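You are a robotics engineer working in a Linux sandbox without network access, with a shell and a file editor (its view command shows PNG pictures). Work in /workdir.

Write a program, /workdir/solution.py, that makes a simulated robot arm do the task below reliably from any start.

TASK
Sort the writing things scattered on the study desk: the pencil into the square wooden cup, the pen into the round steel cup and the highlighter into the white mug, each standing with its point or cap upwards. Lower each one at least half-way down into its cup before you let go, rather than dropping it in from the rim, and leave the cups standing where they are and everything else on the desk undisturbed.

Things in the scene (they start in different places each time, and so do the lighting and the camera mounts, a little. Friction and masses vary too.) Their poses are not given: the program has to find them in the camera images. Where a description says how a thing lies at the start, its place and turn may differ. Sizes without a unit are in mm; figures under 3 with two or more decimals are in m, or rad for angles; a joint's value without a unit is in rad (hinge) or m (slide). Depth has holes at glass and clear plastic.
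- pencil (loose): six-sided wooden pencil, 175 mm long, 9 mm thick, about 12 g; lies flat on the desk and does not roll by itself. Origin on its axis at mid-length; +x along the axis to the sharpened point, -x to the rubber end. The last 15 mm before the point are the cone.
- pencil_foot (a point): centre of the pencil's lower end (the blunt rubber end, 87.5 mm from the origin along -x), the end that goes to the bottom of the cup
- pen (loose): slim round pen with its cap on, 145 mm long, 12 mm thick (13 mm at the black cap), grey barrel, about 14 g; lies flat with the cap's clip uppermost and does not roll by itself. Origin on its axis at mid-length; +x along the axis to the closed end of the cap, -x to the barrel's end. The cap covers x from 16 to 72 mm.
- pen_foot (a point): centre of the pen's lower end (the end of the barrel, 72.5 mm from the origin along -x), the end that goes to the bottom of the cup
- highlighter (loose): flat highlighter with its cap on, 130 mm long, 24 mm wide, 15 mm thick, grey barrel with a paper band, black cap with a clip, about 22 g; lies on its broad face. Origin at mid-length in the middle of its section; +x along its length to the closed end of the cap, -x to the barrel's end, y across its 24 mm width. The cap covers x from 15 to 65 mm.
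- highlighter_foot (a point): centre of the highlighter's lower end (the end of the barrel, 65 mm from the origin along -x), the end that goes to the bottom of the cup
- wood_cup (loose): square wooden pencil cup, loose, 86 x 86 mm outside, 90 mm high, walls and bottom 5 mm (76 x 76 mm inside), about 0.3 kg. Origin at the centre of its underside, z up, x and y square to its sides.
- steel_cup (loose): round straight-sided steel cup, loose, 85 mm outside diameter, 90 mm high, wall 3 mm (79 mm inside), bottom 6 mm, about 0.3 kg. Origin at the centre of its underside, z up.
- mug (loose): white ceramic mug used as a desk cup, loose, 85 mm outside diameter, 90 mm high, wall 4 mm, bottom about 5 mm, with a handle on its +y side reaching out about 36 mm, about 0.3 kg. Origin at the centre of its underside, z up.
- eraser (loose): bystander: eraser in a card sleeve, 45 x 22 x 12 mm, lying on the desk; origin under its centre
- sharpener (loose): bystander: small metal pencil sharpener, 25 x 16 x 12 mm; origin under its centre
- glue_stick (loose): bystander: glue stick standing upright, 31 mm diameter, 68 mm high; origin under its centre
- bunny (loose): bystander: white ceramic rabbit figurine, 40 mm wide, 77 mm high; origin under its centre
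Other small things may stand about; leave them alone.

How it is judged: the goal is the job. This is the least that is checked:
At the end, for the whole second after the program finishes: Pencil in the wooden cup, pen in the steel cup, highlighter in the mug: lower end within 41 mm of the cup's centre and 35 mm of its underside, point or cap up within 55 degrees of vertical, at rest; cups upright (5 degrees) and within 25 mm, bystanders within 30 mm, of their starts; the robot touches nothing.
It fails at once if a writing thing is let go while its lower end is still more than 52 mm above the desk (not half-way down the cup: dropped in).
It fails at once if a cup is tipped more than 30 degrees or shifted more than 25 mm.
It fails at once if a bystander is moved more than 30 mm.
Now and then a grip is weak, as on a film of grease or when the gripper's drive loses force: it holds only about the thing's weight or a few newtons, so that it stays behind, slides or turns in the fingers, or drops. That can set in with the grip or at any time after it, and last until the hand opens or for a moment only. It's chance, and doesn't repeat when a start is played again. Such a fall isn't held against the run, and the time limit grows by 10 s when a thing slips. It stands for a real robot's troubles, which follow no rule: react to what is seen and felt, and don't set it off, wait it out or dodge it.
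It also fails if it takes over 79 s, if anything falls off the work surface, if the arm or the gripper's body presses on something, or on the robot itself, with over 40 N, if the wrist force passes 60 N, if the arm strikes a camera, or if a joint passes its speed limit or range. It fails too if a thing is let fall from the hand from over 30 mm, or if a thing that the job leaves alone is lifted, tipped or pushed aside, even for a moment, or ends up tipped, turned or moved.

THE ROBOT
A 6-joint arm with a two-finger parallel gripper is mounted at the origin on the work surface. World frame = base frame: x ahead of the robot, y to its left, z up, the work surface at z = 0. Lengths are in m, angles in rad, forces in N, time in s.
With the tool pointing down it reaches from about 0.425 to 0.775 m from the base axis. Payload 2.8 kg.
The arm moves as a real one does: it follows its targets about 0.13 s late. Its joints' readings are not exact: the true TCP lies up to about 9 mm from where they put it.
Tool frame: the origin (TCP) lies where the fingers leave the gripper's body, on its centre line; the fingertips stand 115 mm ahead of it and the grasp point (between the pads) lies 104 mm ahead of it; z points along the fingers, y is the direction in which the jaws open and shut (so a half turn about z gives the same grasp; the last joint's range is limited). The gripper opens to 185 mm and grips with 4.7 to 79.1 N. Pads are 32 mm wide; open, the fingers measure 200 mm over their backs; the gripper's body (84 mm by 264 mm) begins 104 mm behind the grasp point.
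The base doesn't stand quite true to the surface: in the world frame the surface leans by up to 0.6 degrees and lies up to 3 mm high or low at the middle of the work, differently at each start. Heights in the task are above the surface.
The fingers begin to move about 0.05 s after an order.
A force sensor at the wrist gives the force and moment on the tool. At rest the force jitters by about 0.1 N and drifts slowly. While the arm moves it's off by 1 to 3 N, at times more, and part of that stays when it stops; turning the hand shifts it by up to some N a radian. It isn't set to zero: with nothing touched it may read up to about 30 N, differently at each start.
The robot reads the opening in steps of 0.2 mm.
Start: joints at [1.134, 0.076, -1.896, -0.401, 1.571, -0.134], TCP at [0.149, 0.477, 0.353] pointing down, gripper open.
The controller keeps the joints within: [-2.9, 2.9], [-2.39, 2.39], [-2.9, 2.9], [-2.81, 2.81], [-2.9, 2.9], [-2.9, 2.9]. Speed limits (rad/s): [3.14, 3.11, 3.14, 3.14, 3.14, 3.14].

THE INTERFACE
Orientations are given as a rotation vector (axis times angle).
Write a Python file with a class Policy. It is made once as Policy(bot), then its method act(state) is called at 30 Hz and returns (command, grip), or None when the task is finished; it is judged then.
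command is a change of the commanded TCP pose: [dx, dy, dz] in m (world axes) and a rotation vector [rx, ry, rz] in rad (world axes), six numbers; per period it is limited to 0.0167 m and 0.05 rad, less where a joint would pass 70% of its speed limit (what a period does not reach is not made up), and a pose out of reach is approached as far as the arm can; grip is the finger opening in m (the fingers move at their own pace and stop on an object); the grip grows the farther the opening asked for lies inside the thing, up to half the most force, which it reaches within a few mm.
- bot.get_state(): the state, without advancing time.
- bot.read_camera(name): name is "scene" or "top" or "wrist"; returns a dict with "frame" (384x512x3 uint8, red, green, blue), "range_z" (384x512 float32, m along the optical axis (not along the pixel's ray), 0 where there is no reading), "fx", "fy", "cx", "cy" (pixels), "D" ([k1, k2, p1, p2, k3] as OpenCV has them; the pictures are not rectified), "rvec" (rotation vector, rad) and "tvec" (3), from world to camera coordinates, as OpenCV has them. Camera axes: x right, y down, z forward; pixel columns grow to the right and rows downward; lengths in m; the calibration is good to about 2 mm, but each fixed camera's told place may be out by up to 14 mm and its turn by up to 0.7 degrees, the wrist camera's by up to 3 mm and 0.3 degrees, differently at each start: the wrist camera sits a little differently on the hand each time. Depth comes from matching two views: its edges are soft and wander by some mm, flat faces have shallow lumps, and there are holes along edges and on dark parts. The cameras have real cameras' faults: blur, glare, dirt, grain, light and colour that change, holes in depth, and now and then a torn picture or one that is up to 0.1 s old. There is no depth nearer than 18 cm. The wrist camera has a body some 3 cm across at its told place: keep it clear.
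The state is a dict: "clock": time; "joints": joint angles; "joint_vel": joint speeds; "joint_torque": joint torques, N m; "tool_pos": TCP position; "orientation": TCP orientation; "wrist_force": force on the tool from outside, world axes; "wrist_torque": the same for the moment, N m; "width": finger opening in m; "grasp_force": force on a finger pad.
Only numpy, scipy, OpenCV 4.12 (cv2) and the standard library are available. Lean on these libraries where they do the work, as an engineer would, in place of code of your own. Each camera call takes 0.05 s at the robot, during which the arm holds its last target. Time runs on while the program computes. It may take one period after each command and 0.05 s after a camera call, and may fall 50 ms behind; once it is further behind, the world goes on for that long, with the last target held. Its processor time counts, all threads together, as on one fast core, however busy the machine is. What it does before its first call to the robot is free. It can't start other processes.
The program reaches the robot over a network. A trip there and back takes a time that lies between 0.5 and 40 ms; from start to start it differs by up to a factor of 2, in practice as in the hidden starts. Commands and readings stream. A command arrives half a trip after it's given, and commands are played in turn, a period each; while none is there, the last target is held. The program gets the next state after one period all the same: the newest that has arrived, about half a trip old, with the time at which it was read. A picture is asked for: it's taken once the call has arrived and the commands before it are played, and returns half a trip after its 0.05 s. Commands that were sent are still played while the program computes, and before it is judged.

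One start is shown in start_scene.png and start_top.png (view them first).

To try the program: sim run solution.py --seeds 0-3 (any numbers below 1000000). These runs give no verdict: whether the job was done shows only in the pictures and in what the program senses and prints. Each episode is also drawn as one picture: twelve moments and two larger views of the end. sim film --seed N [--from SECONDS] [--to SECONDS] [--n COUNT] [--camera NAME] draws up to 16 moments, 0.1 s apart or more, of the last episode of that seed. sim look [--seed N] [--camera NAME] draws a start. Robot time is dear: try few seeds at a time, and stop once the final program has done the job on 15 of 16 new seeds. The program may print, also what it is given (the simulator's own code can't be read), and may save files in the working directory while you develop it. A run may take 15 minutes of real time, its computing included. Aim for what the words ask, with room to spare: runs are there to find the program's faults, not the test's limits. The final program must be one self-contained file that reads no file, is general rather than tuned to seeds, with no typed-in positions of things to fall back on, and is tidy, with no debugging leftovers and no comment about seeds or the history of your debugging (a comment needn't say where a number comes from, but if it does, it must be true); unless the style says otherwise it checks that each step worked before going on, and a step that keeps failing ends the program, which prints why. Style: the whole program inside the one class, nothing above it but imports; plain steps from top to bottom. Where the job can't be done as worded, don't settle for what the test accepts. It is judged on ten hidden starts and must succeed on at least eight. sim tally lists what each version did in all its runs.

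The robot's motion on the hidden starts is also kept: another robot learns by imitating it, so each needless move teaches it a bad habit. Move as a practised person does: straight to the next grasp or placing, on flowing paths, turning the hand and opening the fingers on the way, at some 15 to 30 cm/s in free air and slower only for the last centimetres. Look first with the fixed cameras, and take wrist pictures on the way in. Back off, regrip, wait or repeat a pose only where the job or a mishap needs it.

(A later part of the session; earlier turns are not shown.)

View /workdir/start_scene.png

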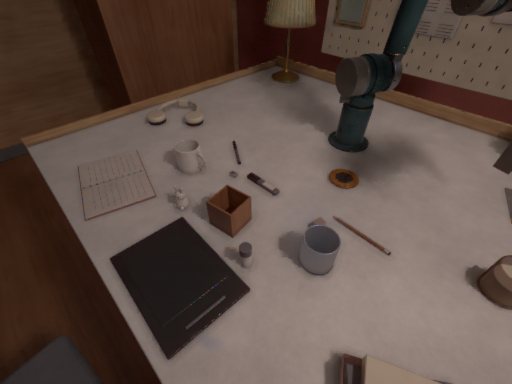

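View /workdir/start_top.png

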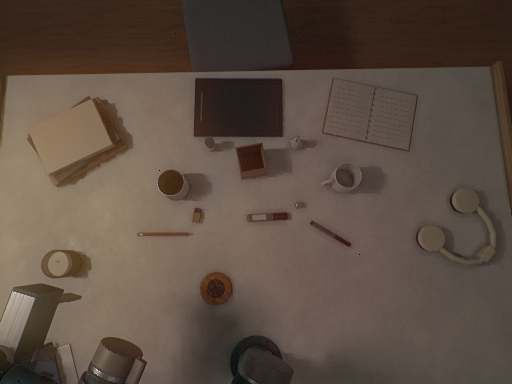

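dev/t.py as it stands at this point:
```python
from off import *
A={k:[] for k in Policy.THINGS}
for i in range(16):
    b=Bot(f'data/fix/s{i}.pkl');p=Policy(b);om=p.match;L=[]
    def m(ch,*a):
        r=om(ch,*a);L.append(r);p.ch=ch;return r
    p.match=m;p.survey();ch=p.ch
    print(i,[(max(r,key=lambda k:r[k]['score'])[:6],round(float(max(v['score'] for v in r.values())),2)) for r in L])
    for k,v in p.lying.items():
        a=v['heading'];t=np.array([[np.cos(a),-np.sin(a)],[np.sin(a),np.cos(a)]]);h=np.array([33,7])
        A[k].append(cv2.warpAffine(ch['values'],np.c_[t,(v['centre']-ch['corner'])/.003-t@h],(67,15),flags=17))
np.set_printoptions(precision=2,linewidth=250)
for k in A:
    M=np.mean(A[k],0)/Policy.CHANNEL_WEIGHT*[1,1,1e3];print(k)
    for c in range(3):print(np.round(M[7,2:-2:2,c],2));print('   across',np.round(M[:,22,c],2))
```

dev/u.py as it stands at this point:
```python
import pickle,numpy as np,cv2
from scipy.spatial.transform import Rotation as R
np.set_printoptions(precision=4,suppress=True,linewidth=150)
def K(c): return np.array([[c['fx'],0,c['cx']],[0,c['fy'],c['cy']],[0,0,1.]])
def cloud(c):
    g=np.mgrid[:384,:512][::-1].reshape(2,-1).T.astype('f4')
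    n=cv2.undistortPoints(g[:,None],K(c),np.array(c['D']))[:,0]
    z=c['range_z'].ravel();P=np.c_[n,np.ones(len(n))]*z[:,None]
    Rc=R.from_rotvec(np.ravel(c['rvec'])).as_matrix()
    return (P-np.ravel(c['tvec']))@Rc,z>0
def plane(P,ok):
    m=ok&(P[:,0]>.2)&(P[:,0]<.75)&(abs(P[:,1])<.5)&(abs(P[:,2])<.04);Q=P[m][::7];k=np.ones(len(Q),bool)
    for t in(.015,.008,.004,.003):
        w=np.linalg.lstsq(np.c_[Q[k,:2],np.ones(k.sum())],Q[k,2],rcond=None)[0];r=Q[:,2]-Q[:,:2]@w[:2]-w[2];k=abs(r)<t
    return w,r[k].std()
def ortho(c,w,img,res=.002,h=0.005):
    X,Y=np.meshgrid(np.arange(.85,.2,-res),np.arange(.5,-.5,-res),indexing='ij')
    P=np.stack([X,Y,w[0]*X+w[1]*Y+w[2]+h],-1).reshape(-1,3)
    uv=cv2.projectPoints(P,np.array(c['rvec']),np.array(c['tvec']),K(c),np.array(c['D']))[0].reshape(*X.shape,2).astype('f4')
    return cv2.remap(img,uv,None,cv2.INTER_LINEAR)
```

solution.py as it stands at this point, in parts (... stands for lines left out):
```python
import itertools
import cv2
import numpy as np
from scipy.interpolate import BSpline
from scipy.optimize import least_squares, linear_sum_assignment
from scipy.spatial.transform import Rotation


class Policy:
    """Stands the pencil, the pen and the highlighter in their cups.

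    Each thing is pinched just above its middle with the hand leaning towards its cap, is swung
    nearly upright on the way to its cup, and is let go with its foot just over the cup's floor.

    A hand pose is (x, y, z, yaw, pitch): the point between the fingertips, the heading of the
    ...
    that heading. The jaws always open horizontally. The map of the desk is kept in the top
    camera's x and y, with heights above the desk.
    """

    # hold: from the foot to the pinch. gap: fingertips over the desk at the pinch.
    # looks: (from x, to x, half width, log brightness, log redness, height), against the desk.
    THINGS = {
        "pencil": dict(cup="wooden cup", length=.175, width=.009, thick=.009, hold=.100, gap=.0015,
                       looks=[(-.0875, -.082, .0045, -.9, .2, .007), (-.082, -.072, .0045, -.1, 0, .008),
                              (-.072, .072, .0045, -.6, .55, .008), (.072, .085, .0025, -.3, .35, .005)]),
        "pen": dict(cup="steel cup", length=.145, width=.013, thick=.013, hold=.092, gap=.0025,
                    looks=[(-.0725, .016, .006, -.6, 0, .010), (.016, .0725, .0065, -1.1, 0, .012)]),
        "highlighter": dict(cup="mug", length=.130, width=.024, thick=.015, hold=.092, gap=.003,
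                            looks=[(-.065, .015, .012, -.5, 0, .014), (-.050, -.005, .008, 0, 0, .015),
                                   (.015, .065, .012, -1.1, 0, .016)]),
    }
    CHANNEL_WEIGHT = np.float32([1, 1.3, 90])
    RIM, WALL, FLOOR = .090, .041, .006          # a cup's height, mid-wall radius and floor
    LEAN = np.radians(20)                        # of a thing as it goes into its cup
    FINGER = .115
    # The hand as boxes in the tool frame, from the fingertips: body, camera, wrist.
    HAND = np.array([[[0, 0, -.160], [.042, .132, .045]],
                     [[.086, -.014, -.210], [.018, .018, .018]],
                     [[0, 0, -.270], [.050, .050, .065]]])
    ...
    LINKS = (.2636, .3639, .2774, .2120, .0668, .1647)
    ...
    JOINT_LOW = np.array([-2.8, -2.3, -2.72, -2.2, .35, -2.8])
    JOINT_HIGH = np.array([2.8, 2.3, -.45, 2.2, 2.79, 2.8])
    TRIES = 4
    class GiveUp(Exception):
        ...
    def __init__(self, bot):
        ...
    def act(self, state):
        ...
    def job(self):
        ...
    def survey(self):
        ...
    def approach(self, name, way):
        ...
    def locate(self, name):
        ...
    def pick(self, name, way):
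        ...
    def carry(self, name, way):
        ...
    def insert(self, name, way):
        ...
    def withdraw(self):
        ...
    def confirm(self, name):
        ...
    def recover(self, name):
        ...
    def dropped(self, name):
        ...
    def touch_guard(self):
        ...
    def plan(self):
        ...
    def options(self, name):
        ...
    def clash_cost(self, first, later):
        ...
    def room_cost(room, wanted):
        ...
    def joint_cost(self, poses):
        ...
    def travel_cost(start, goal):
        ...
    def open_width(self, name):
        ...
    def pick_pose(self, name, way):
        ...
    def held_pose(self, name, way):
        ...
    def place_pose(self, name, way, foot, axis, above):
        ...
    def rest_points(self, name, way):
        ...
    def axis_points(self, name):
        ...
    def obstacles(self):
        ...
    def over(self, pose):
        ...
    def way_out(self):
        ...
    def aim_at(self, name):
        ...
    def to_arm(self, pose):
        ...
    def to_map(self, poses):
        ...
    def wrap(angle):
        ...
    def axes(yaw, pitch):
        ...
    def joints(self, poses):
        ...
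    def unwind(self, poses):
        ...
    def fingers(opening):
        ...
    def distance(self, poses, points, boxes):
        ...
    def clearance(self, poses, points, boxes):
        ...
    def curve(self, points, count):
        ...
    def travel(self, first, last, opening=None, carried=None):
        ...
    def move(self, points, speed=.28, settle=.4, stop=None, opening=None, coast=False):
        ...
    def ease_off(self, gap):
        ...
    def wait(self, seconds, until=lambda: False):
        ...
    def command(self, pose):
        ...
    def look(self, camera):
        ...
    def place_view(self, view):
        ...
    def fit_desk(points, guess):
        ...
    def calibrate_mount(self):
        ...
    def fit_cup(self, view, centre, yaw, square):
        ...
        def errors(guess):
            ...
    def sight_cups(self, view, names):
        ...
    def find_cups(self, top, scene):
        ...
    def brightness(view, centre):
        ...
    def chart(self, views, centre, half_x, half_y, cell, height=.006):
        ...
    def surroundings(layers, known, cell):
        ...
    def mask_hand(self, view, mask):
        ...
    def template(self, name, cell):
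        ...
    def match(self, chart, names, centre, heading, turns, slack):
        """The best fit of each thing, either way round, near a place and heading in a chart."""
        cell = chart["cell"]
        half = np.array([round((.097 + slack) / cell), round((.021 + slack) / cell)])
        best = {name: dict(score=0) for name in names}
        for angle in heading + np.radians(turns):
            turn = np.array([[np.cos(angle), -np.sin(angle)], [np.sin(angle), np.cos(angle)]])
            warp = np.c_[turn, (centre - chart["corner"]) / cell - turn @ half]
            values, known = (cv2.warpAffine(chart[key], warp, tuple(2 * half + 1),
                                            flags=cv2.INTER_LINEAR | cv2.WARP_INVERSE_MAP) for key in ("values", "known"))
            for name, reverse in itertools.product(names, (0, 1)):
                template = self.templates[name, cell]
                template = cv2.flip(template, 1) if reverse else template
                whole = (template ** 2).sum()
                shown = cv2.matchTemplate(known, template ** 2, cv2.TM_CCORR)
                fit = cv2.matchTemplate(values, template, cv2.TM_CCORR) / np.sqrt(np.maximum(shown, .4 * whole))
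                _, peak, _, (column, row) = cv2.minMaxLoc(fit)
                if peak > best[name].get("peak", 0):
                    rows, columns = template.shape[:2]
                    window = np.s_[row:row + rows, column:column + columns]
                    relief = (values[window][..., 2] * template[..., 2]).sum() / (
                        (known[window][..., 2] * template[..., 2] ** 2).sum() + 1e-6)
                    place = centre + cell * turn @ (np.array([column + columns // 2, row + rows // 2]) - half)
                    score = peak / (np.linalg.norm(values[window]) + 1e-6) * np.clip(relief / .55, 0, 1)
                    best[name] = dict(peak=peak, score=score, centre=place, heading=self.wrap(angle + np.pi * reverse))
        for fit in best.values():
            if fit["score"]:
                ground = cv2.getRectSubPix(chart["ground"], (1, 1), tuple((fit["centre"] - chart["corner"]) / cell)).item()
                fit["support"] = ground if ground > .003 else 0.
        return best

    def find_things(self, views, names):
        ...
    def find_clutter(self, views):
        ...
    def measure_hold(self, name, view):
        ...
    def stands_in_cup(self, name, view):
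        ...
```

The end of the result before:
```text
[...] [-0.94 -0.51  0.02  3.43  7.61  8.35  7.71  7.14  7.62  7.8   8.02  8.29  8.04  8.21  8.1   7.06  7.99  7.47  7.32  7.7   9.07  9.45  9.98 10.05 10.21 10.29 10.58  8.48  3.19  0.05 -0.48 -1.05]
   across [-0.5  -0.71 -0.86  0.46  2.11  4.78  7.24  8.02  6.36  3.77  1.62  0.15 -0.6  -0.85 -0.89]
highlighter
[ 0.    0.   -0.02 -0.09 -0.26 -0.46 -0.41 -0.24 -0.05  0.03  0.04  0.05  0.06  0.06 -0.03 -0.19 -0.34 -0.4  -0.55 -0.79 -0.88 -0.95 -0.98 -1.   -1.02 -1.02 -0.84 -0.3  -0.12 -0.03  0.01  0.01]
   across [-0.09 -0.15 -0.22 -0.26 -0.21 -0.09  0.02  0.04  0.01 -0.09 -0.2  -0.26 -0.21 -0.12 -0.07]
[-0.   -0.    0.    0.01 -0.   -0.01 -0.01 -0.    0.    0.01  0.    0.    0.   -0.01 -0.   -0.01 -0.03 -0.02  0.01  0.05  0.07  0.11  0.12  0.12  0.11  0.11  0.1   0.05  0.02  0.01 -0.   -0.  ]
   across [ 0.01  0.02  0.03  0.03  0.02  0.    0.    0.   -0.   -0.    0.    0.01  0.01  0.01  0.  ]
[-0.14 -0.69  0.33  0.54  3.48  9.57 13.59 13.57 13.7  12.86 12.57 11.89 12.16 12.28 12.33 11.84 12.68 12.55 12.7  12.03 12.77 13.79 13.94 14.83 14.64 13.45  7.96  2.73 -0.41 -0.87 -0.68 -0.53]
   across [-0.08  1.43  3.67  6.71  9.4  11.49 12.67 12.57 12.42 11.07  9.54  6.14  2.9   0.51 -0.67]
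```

```bash
cd /workdir; python3 - <<'E'
s=open('solution.py').read()
s=s.replace('''                    relief = (values[window][..., 2] * template[..., 2]).sum() / (
                        (known[window][..., 2] * template[..., 2] ** 2).sum() + 1e-6)
''','''                    # It must stand out of the desk all along its length, as far as that shows.
                    relief = min((found.sum() + .5) / (due.sum() + .5) for found, due in zip(
                        np.array_split((values[window] * template)[..., 2], 4, axis=1),
                        np.array_split((known[window] * template ** 2)[..., 2], 4, axis=1)))
''')
s=s.replace('''score = peak / (np.linalg.norm(values[window]) + 1e-6) * np.clip(relief / .55, 0, 1)
''','''score = peak / (np.linalg.norm(values[window]) + 1e-6) * np.clip(relief / .5, 0, 1)
                    score *= np.sqrt(shown[row, column] / whole)
''')
a=s.index('        "pencil": dict(');b=s.index('    CHANNEL_W')
s=s[:a]+'''        "pencil": dict(cup="wooden cup", length=.175, width=.009, thick=.009, hold=.100, gap=.0015,
                       looks=[(-.0875, -.081, .0045, -.9, .3, .007), (-.081, -.070, .0045, -.2, 0, .008),
                              (-.070, .072, .0045, -.7, .5, .007), (.072, .085, .003, -.45, .35, .005)]),
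        "pen": dict(cup="steel cup", length=.145, width=.013, thick=.013, hold=.092, gap=.0025,
                    looks=[(-.0725, -.066, .006, -.95, 0, .009), (-.066, .016, .006, -.55, 0, .009),
                           (.016, .0725, .0065, -1.1, .1, .011)]),
        "highlighter": dict(cup="mug", length=.130, width=.024, thick=.015, hold=.092, gap=.003,
                            looks=[(-.065, .015, .012, -.45, 0, .013), (-.047, -.005, .008, .05, 0, .013),
                                   (.015, .065, .012, -1.05, .1, .015)]),
    }
'''+s[b:]
open('solution.py','w').write(s)
E
OMP_NUM_THREADS=1 python3 dev/t.py | head -16
cat > dev/mk.py <<'E'
import sys
s=open('solution.py').read().replace('class Policy:','class Base:')
s+=open('dev/wrap.py').read()
if len(sys.argv)>1: s+=open(sys.argv[1]).read()
open('dev/dbg.py','w').write(s)
E
cat > dev/wrap.py <<'E'

import pickle,time,os
class Spy:
    def __init__(s,b): s.b=b;s.pics=[];s.ev=[]
    def get_state(s):
        r=s.b.get_state();s.ev.append(('state',r));return r
    def read_camera(s,n):
        c=s.b.read_camera(n);s.ev.append((n,c));return c
np.set_printoptions(precision=3,suppress=True,linewidth=170)
class Dbg(Base):
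    def __init__(s,bot):
        s.spy=Spy(bot);super().__init__(s.spy);s.log=[];s.tag='%08d'%(abs(hash(tuple(s.state['wrist_force'])))%10**8);print('tag',s.tag)
    def say(s,*a): print('%.2f'%s.state['clock'],*a)
    def act(s,st):
        s.spy.ev.append(('act',st));t=time.process_time()
        try: o=super().act(st)
        except Exception:
            import traceback;print(traceback.format_exc());o=None
        s.log.append((st,s.pose.copy(),time.process_time()-t))
        if o is None:
            for n in('top','scene'):s.spy.read_camera(n)
            print('slow',[(round(l[0]['clock'],1),round(l[2],2)) for l in s.log if l[2]>.08])
            pickle.dump((s.log,s.spy.ev,dict(cups=getattr(s,'cups',None),offset=s.offset)),open('data/run_%s.pkl'%s.tag,'wb'))
        return o
    def plan(s):
        r=super().plan();s.say('plan',r[0],r[1]['side'],*(round(np.degrees(r[1][k])) for k in('tilt','azimuth')),r[1]['extra']);return r
    def match(s,*a):
        s.m=super().match(*a);return s.m
    def locate(s,n):
        r=super().locate(n);s.say(' loc',r,round(float(s.m[n]['score']),2),s.offset['wrist']*1e3,s.desk,len(s.sightings));return r
    def pick(s,n,w):
        r=yield from super().pick(n,w);s.say(' pick',r,'w %.1f F %.1f'%(s.state['width']*1e3,s.state['grasp_force']));return r
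    def ease_off(s,g):
        s.say(' TOUCH',s.to_map(s.pose));yield from super().ease_off(g)
    def measure_hold(s,n,v):
        f,a=s.foot,s.axis;r=super().measure_hold(n,v);s.say(' hold',v['camera'],r,(s.foot-f)*1e3,round(np.degrees(np.arccos(min(1,a@s.axis))),1),'off',s.offset['wrist']*1e3,s.sightings[-1][1]*1e3,len(s.sightings),'dz %.1f'%(1e3*(v['plane']-s.desk)@np.r_[s.pose[:2],1]),'w %.1f F %.1f'%(s.state['width']*1e3,s.state['grasp_force']));return r
    def stands_in_cup(s,n,v):
        r=super().stands_in_cup(n,v);s.say(' stands',n,v['camera'],r);return r
Policy=Dbg
E
python3 dev/mk.py; sim run dev/dbg.py --seeds 3
```

```text
0 [('highli', 0.91), ('pen', 0.94), ('pencil', 0.14), ('highli', 0.54), ('pencil', 0.85), ('pencil', 0.11), ('pen', 0.09)]
1 [('highli', 0.97), ('pen', 0.88), ('pencil', 0.87), ('pencil', 0.03), ('pencil', 0.43), ('pencil', 0.02), ('pencil', 0.27)]
2 [('highli', 0.94), ('pencil', 0.06), ('pen', 0.88), ('pencil', 0.91), ('pencil', 0.09), ('pencil', 0.1), ('pencil', 0.0)]
3 [('highli', 0.95), ('pen', 0.83), ('pencil', 0.86), ('pencil', 0.28), ('pencil', 0.14), ('pencil', 0.09), ('pencil', 0.11)]
4 [('highli', 0.89), ('pen', 0.91), ('pencil', 0.88), ('pencil', 0.12), ('pencil', 0.11), ('pen', 0.13), ('pen', 0.06)]
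5 [('highli', 0.91), ('pen', 0.93), ('pencil', 0.81), ('pencil', 0.1), ('pencil', 0.0), ('pencil', 0.37), ('pencil', 0.19)]
6 [('highli', 0.94), ('pen', 0.89), ('pencil', 0.08), ('pencil', 0.86), ('pencil', 0.1), ('pen', 0.22), ('highli', 0.15)]
7 [('highli', 0.94), ('pen', 0.92), ('pencil', 0.84), ('pen', 0.25), ('pencil', 0.08), ('pen', 0.1), ('pencil', 0.05)]
8 [('highli', 0.94), ('pen', 0.87), ('pencil', 0.43), ('pencil', 0.9), ('pencil', 0.08), ('highli', 0.07), ('pen', 0.06)]
9 [('highli', 0.95), ('pencil', 0.0), ('pencil', 0.88), ('pen', 0.84), ('pencil', 0.13), ('highli', 0.01), ('pencil', 0.0)]
10 [('highli', 0.94), ('pen', 0.93), ('pencil', 0.03), ('pencil', 0.87), ('pen', 0.1), ('pencil', 0.0), ('pen', 0.63)]
11 [('highli', 0.93), ('pen', 0.92), ('pencil', 0.83), ('pencil', 0.0), ('pen', 0.04), ('highli', 0.36), ('pencil', 0.22)]
12 [('highli', 0.96), ('pen', 0.94), ('pencil', 0.85), ('pencil', 0.0), ('pencil', 0.16), ('highli', 0.06), ('highli', 0.07)]
13 [('highli', 0.94), ('pen', 0.93), ('pencil', 0.82), ('pen', 0.47), ('pencil', 0.1), ('pencil', 0.14), ('pencil', 0.36)]
14 [('highli', 0.95), ('pen', 0.93), ('highli', 0.17), ('pencil', 0.87), ('pen', 0.18), ('pen', 0.08), ('pencil', 0.0)]
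15 [('highli', 0.95), ('pen', 0.86), ('pencil', 0.87), ('highli', 0.08), ('pencil', 0.14), ('pencil', 0.05), ('pen', 0.14)]
seed 3: ran (23.92 s, 0.49 s of it while the program computed)
  peaks (forces smoothed over 0.04 s; joint_speed as a share of its limit): {'wrist_N': 4.17, 'joint_speed': 0.62}
  printed:
    tag 55794561
    0.00 plan pen 1.0 16 100 0.0
    2.42  loc there 0.89 [-0.954 -4.134] [ 0.01   0.002 -0.008] 1
    3.70  pick True w 10.0 F 39.8
    5.60  hold wrist True [-0.342  0.     5.474] 3.3 off [0.777 1.248] [0.817 1.373] 2 dz 1.1 w 9.9 F 39.5
    6.82 plan pencil 1.0 24 104 0.0
    8.82  loc there 0.91 [ 2.997 -4.524] [ 0.011  0.003 -0.009] 4
    8.82  stands pen scene True
    10.16  pick True w 7.0 F 39.7
    12.32  hold wrist True [-2.287  0.     2.171] 1.7 off [ 8.863 -2.805] [ 9.038 -2.882] 5 dz 0.5 w 6.5 F 39.5
    13.54 plan highlighter 1.0 16 260 0.0
    16.98  loc there 0.96 [ 2.367 -8.661] [ 0.008  0.006 -0.007] 7
    16.98  stands pencil scene True
    18.28  pick True w 23.7 F 39.4
    20.18  hold wrist True [-0.876  0.     0.825] 0.6 off [3.043 2.068] [2.253 2.888] 8 dz 1.0 w 23.5 F 39.4
    22.47  stands highlighter scene True
    Done: every writing thing has been put in its cup.
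    slow [(0.0, 0.57)]
seed 3 drawn, picture: /workdir/pics/film_20_3.png
1 run
```

View /workdir/pics/film_20_3.png

```bash
cd /workdir; cat > dev/v.py <<'E'
import sys
from u import *
log,ev,info=pickle.load(open(f'data/run_{sys.argv[1]}.pkl','rb'))
W=[c for n,c in ev if n=='wrist'][1:]
T=[np.vstack([c['frame'][...,::-1],cv2.applyColorMap(np.clip((c['range_z']-.15)*700,0,255).astype('u1'),2)]) for c in W]
T+=[np.vstack([cv2.resize(c['frame'][y:y+160,x:x+280,::-1],(512,384),interpolation=2) for (n,c),(x,y) in zip(ev[-2:],((130,100),(110,120)))])]
while len(T)%4:T.append(T[0]*0)
cv2.imwrite('m.png',np.vstack([np.hstack(T[i:i+4]) for i in range(0,len(T),4)]))
t=np.array([l[0]['clock'] for l in log]);P=np.array([l[0]['tool_pos']+R.from_rotvec(l[0]['orientation']).apply([0,0,.115]) for l in log]);C=np.array([l[1] for l in log])
v=np.linalg.norm(np.diff(P,axis=0),axis=1)/np.maximum(np.diff(t),1e-3)
im=np.full((600,1900,3),255,'u1');X=t/t[-1]*1880
for y,col in((np.r_[0,v]*1500,(0,0,255)),(P[:,2]*1500,(255,0,0)),(np.array([l[0]['width'] for l in log])*3000,(0,150,0))):cv2.polylines(im,[np.int32(np.c_[X,580-y])],False,col)
for k in range(int(t[-1])+1):cv2.putText(im,str(k),(int(k/t[-1]*1880),596),0,.4,0)
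for k in (.1,.2,.3):cv2.line(im,(0,int(580-k*1500)),(1900,int(580-k*1500)),(200,200,200))
cv2.imwrite('v.png',im)
for i in range(1,len(log)):
    if log[i][0]['grasp_force']>15>=log[i-1][0]['grasp_force']:print('grip err',(P[i]-C[i-1,:3])*1e3)
E
python3 dev/v.py 55794561
```

View /workdir/m.png

View /workdir/v.png

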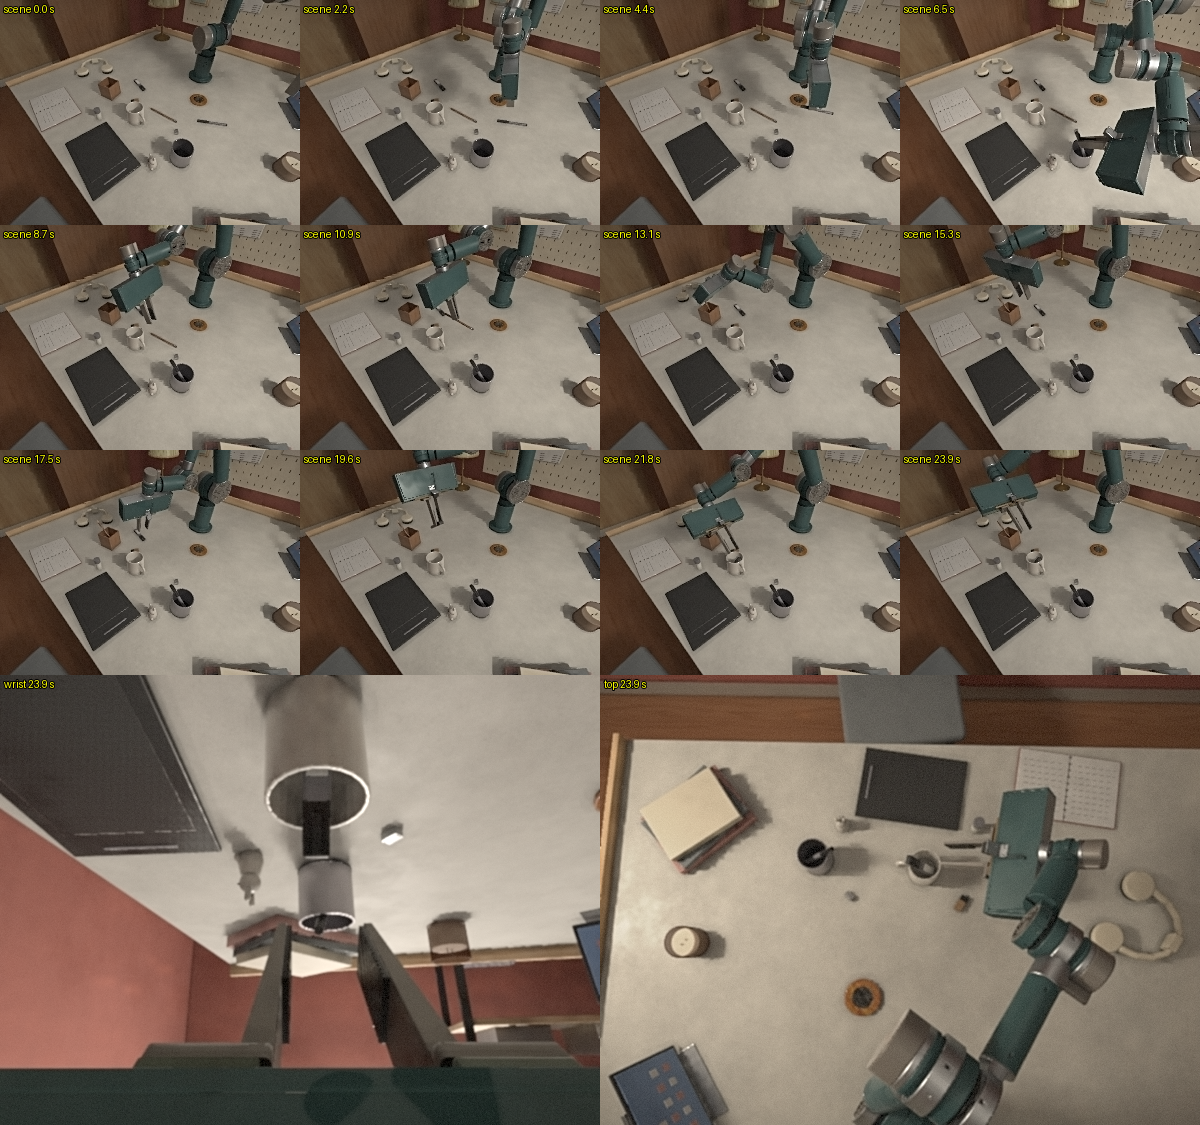

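```text
grip err [1.5307 0.2563 1.852 ]
grip err [ 1.0364 -0.3559  1.6044]
grip err [ 1.2051 -0.1051  1.6513]
```

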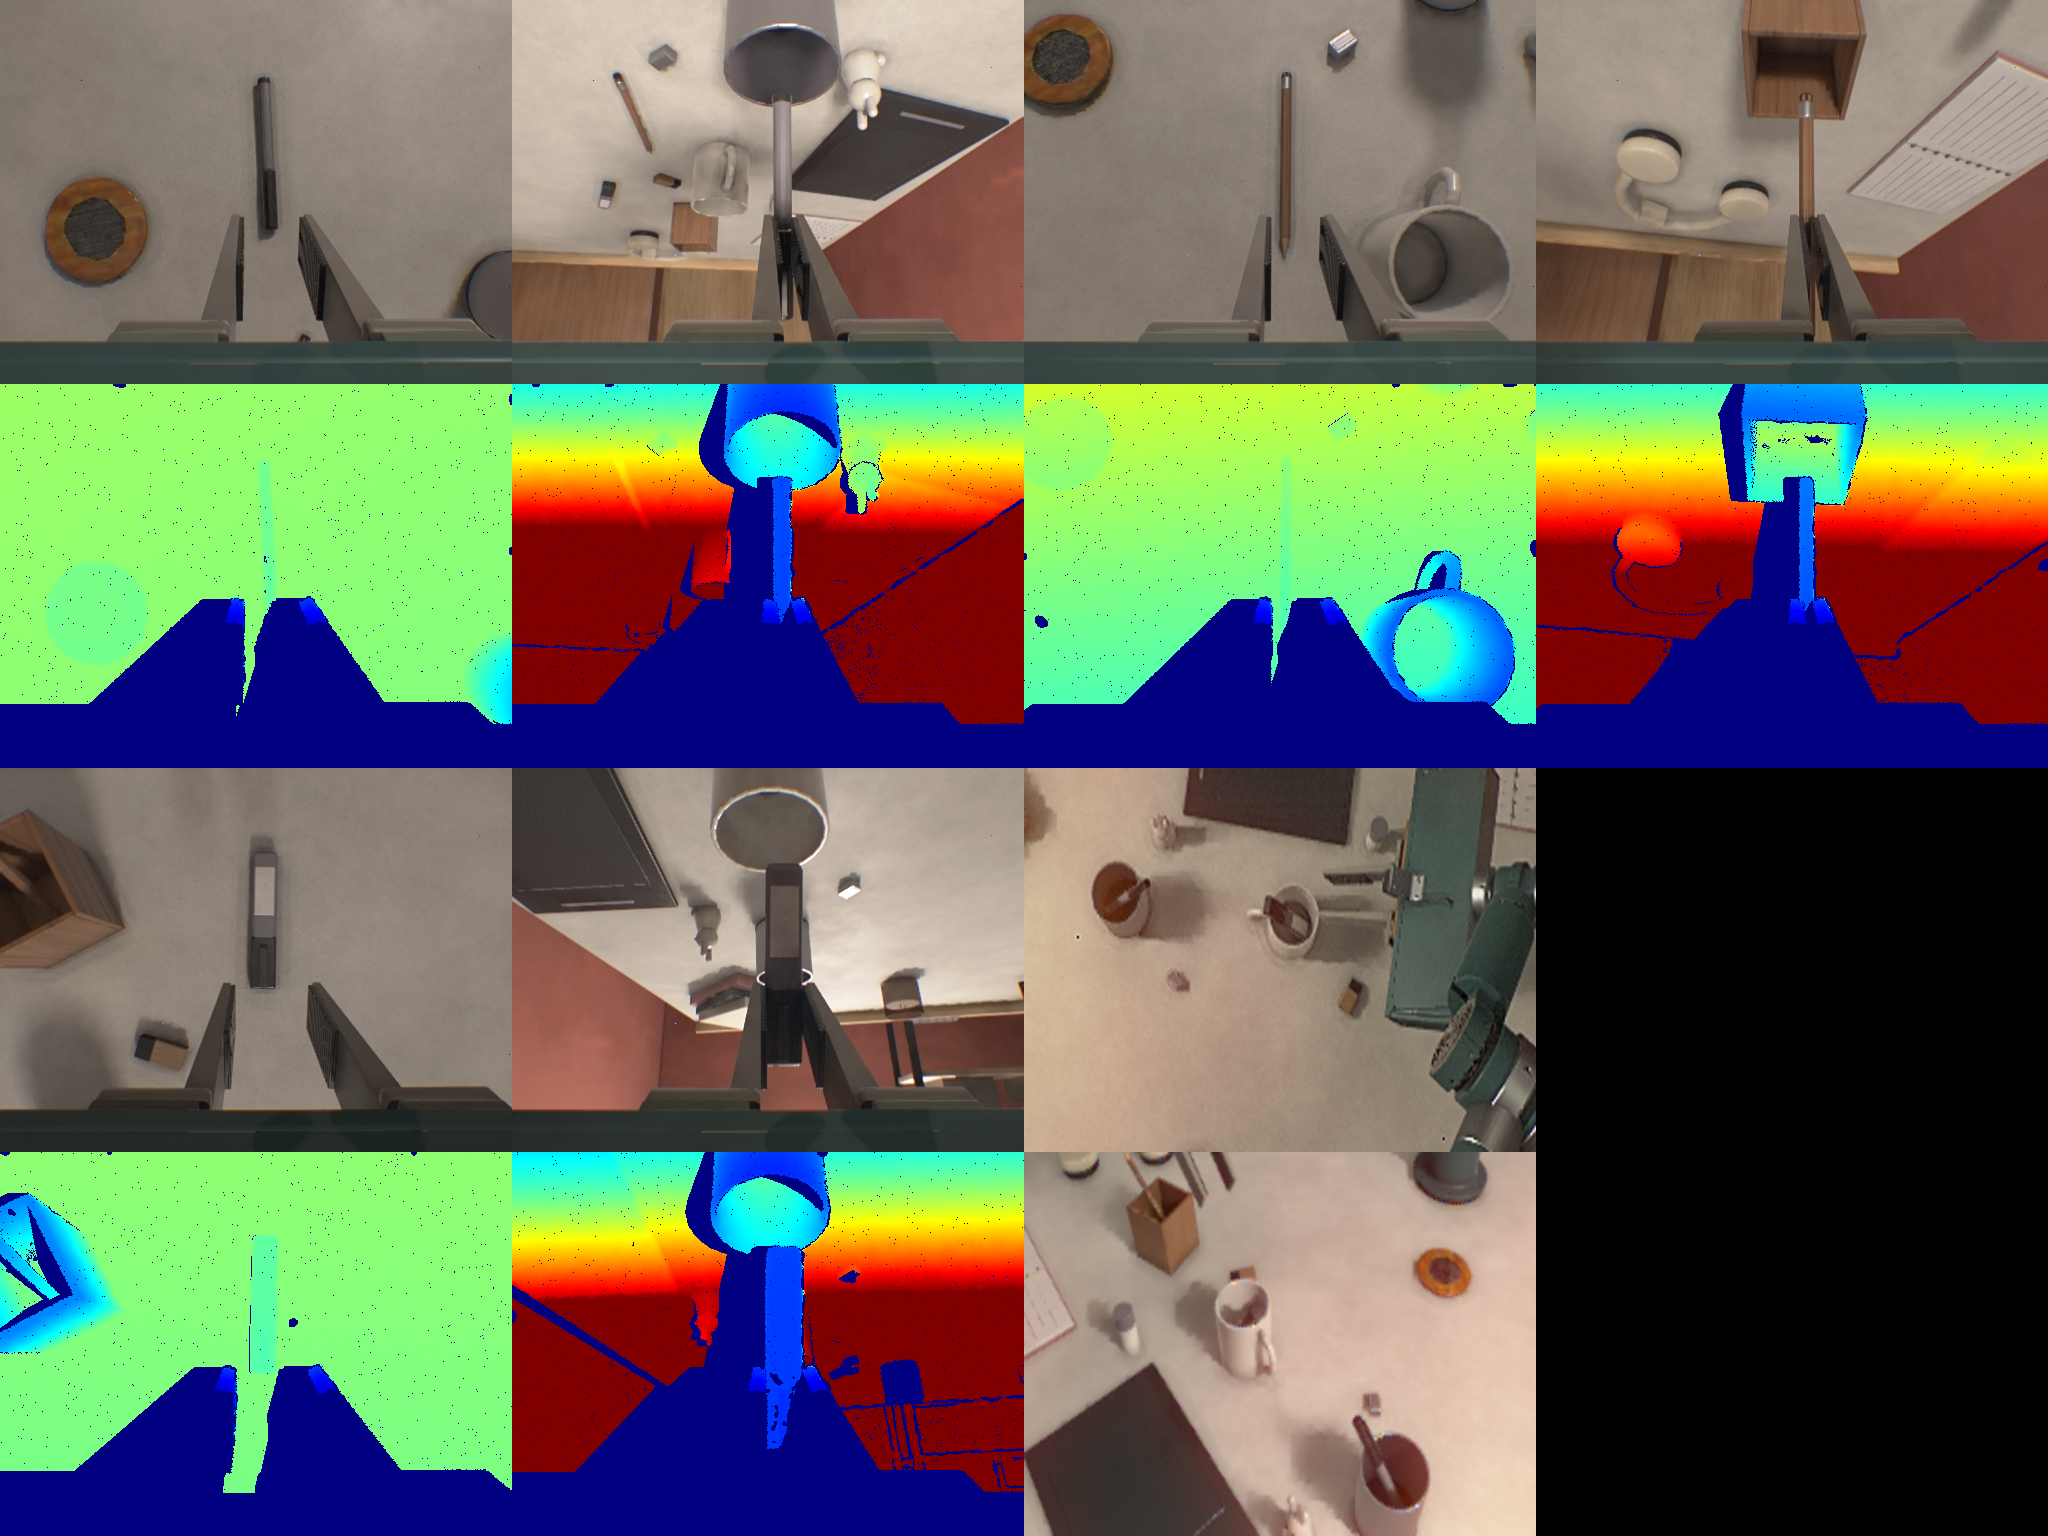

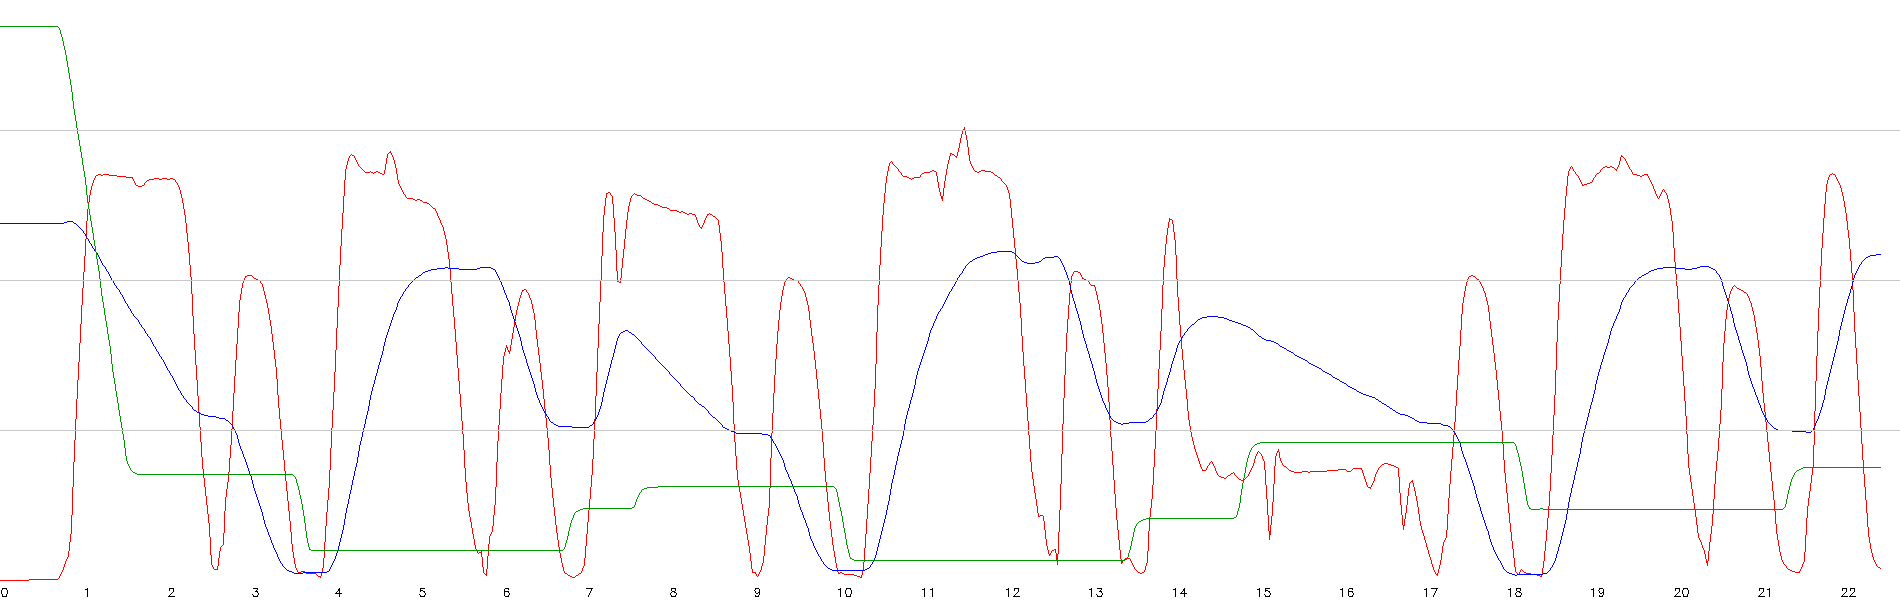

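```bash
cd /workdir; cat > dev/x_touch.py <<'E'
class T(Dbg):
    first=True
    def tip(s):
        A=Rotation.from_rotvec(s.state['orientation']).as_matrix();p=s.state['tool_pos']+.115*A[:,2]
        return 1e3*(p[2]-.016*abs(A[2,0])-s.desk@[p[0],p[1],1])
    def pick(s,n,w):
        if s.first:
            s.first=False;Z=[];p0=s.pose.copy()
            for d in (1,-1):
                for k in range(12):
                    for j in range(2): yield s.command(s.pose+[0,0,.004*d,0,0])
                    v=s.look('wrist');Z.append(1e3*(v['plane']-s.desk)@np.r_[s.pose[:2],1])
            print('dz',np.round(Z,1))
        g=s.to_arm(s.pick_pose(n,w));gap=s.THINGS[n]['gap']
        yield from s.move([g+[0,0,.04,0,0],g+[0,0,.002-gap,0,0]],.2,.5)
        yield from s.wait(.2);h=s.tip();f=s.state['wrist_force'][2]
        while s.state['wrist_force'][2]-f<1.5: yield s.command(s.pose-[0,0,.00015,0,0])
        s.say('rest %.1f touch at %.1f'%(h-2,s.tip()),s.mount_error*1e3)
        yield from s.ease_off(.001);s.say('then %.1f'%s.tip())
        s.opening=0;yield from s.wait(1.2,lambda:s.state['grasp_force']>15);s.say(n,'w',s.state['width'])
        s.foot,s.axis=s.held_pose(n,w);return True
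Policy=T
E
python3 dev/mk.py dev/x_touch.py; sim run dev/dbg.py --seeds 1,4,6,15 | grep -v TOUCH
```

```text
seed 1: ran (29.32 s, 0.51 s of it while the program computed)
  peaks (forces smoothed over 0.04 s; joint_speed as a share of its limit): {'wrist_N': 6.85, 'joint_speed': 0.51}
  printed:
    tag 38134847
    0.00 plan highlighter -1.0 24 200 0.0
    2.97  loc there 0.89 [-11.554  22.333] [-0.013  0.006  0.006] 2
    dz [ 0.   0.1  0.   0.   0.  -0.  -0.  -0.  -0.  -0.  -0.1 -0.1 -0.  -0.  -0.  -0.  -0.1 -0.   0.  -0.  -0.   0.   0.1  0. ]
    7.92 rest 1.3 touch at -0.5 [ 0.75  -2.375 -0.463]
    8.09 then -0.6
    8.32 highlighter w 0.023714
    10.56  hold wrist True [0. 0. 0.] 0.0 off [-10.93   21.299] [-10.532  20.639] 2 dz 2.0 w 23.7 F 39.5
    11.78 plan pen -1.0 16 120 0.0
    13.38  loc there 0.84 [-4.189 18.012] [-0.008  0.006  0.006] 4
    13.38  stands highlighter scene True
    15.55 rest 1.7 touch at -0.7 [ 0.75  -2.375 -0.463]
    15.72 then -0.8
    15.95 pen w 0.011021999999999999
    18.22  hold wrist True [0. 0. 0.] 0.0 off [-10.403  20.716] [-9.028 21.914] 4 dz -3.4 w 10.9 F 39.5
    19.44 plan pencil 1.0 16 255 0.0
    21.24  loc there 0.85 [-14.438  22.027] [-0.013 -0.001  0.005] 5
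    21.24  stands pen scene True
    23.24 rest 2.3 touch at 0.3 [ 0.75  -2.375 -0.463]
    23.41 then 0.5
    23.64 pencil w 0.007849
    25.57  hold wrist True [-3.814  0.     7.265] 4.7 off [-15.309  26.271] [-15.469  26.517] 6 dz 2.3 w 7.5 F 39.5
    27.87  stands pencil scene True
    Done: every writing thing has been put in its cup.
    slow [(0.0, 0.62), (21.2, 0.08)]
seed 4: ran (27.53 s, 0.51 s of it while the program computed)
  peaks (forces smoothed over 0.04 s; joint_speed as a share of its limit): {'wrist_N': 5.75, 'joint_speed': 0.56}
  printed:
    tag 83108983
    0.00 plan highlighter -1.0 16 120 0.0
    2.20  loc there 0.86 [-12.067  11.253] [-0.013 -0.     0.009] 2
    dz [-0.   0.   0.1  0.1  0.1  0.1  0.1  0.2  0.2  0.2  0.2  0.3  0.3  0.3  0.3  0.2  0.2  0.2  0.2  0.1  0.1  0.1  0.1  0. ]
    7.21 rest 1.4 touch at -0.7 [ 3.462 -0.371  1.193]
    7.38 then -0.8
    7.61 highlighter w 0.023714
    9.94  hold wrist True [0. 0. 0.] 0.0 off [-6.197  8.538] [-5.924  8.412] 2 dz -0.2 w 23.7 F 39.4
    11.16 plan pencil 1.0 24 233 0.0
    12.72  loc there 0.88 [-8.286  8.17 ] [-0.01   0.003  0.007] 4
    12.72  stands highlighter scene True
    14.73 rest 2.1 touch at 0.3 [ 3.462 -0.371  1.193]
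    14.90 then 0.2
    15.13 pencil w 0.007849
    16.83  hold wrist True [-1.033  0.    -2.007] 0.8 off [-7.227  8.28 ] [-6.913 11.313] 5 dz 3.1 w 7.7 F 39.5
    18.05 plan pen 1.0 16 220 0.0
    19.65  loc there 0.93 [-6.095  7.296] [-0.007  0.003  0.007] 7
    19.65  stands pencil scene True
    21.69 rest 1.4 touch at 0.1 [ 3.462 -0.371  1.193]
    21.86 then 0.3
    22.09 pen w 0.010688
    23.79  hold wrist True [0.032 0.    0.074] 0.0 off [-5.472 11.032] [-5.758 13.707] 8 dz 2.6 w 10.7 F 39.5
    26.07  stands pen scene True
    Done: every writing thing has been put in its cup.
    slow [(0.0, 0.6), (19.6, 0.08)]
seed 6: ran (23.79 s, 0.47 s of it while the program computed)
  peaks (forces smoothed over 0.04 s; joint_speed as a share of its limit): {'wrist_N': 5.73, 'joint_speed': 0.62}
  printed:
    tag 21127300
    0.00 plan highlighter 1.0 16 300 0.0
    2.80  loc there 0.94 [-11.406   0.637] [-0.011  0.002  0.007] 2
    dz [ 0.  -0.   0.   0.   0.   0.   0.   0.   0.   0.  -0.   0.   0.   0.   0.   0.   0.1  0.   0.   0.   0.   0.  -0.   0. ]
    7.71 rest 1.5 touch at -0.2 [ 2.134  0.507 -1.864]
    7.88 then -0.2
    8.11 highlighter w 0.023714
    9.84  hold wrist True [ 0.823  0.    -6.196] 3.9 off [-9.312  1.715] [-11.018   3.629] 3 dz 1.9 w 23.7 F 39.4
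    11.07 plan pencil -1.0 24 256 0.0
    13.77  loc there 0.87 [-0.906  4.131] [-0.004  0.01   0.008] 4
    13.77  stands highlighter scene True
    16.10 rest 1.3 touch at -1.5 [ 2.134  0.507 -1.864]
    16.27 then -1.6
    16.50 pencil w 0.008015999999999999
    19.10  hold wrist False [0. 0. 0.] 0.0 off [-2.465  3.668] [-0.906  4.131] 4 dz -1.5 w 7.8 F 39.5
    19.10  hold scene False [0. 0. 0.] 0.0 off [-2.465  3.668] [-0.906  4.131] 4 dz 2.5 w 7.8 F 39.5
    The pencil is hidden behind the hand: turning the hand to see it.
    20.38  hold wrist False [0. 0. 0.] 0.0 off [-2.465  3.668] [-0.906  4.131] 4 dz -0.8 w 7.8 F 39.5
    20.38  hold scene False [0. 0. 0.] 0.0 off [-2.465  3.668] [-0.906  4.131] 4 dz 2.5 w 7.8 F 39.5
    The pencil is hidden behind the hand: turning the hand to see it.
    21.05  hold wrist False [0. 0. 0.] 0.0 off [-2.465  3.668] [-0.906  4.131] 4 dz -0.8 w 7.8 F 39.5
    21.05  hold scene False [0. 0. 0.] 0.0 off [-2.465  3.668] [-0.906  4.131] 4 dz 2.7 w 7.8 F 39.5
    The pencil is hidden behind the hand: turning the hand to see it.
    21.72  hold wrist False [0. 0. 0.] 0.0 off [-2.465  3.668] [-0.906  4.131] 4 dz -0.8 w 7.8 F 39.5
    21.72  hold scene False [0. 0. 0.] 0.0 off [-2.465  3.668] [-0.906  4.131] 4 dz 2.4 w 7.8 F 39.5
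    The pencil is hidden behind the hand: turning the hand to see it.
    Stopped: the pencil could not be lowered into its cup
    slow [(0.0, 0.58)]
seed 15: ran (30.84 s, 0.51 s of it while the program computed)
  peaks (forces smoothed over 0.04 s; joint_speed as a share of its limit): {'wrist_N': 6.38, 'joint_speed': 0.63}
  printed:
    tag 21634045
    0.00 plan pencil 1.0 16 268 0.0
    3.14  loc there 0.84 [-0.37 10.6 ] [-0.002  0.005 -0.001] 2
    dz [0.  0.  0.1 0.1 0.1 0.1 0.1 0.1 0.2 0.2 0.2 0.2 0.3 0.3 0.3 0.2 0.2 0.2 0.1 0.1 0.1 0.1 0.1 0. ]
    8.35 rest 1.5 touch at -0.7 [ 2.699 -3.321 -2.306]
    8.52 then -0.3
    8.75 pencil w 0.007849
    11.58  hold wrist True [-1.247  0.    -1.63 ] 0.7 off [-6.452 12.4  ] [-6.672 12.422] 3 dz 2.8 w 7.7 F 39.5
    12.81 plan highlighter 1.0 16 280 0.0
    14.47  loc there 0.94 [-3.504  8.685] [-0.002  0.012 -0.003] 4
    14.47  stands pencil scene True
    16.69 rest 1.6 touch at -0.6 [ 2.699 -3.321 -2.306]
    16.86 then -0.6
    17.09 highlighter w 0.023714
    19.49  hold wrist True [ 0.589  0.    -5.787] 3.6 off [-0.043 14.644] [-1.294 15.573] 5 dz 4.2 w 23.7 F 39.3
    20.73 plan pen -1.0 24 100 0.0
    22.43  loc there 0.84 [ 1.605 11.723] [0.001 0.017 0.001] 7
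    22.43  stands highlighter scene True
    24.84 rest 2.0 touch at -1.7 [ 2.699 -3.321 -2.306]
    25.01 then -1.9
    25.24 pen w 0.010855
    27.07  hold wrist True [0. 0. 0.] 0.0 off [ 5.398 12.395] [ 5.792 12.391] 7 dz -1.2 w 10.5 F 39.6
    29.37  stands pen scene True
    Done: every writing thing has been put in its cup.
    slow [(0.0, 0.6)]
seed 1 drawn, picture: /workdir/pics/film_24_1.png
seed 4 drawn, picture: /workdir/pics/film_24_4.png
seed 6 drawn, picture: /workdir/pics/film_24_6.png
seed 15 drawn, picture: /workdir/pics/film_24_15.png
4 run
```

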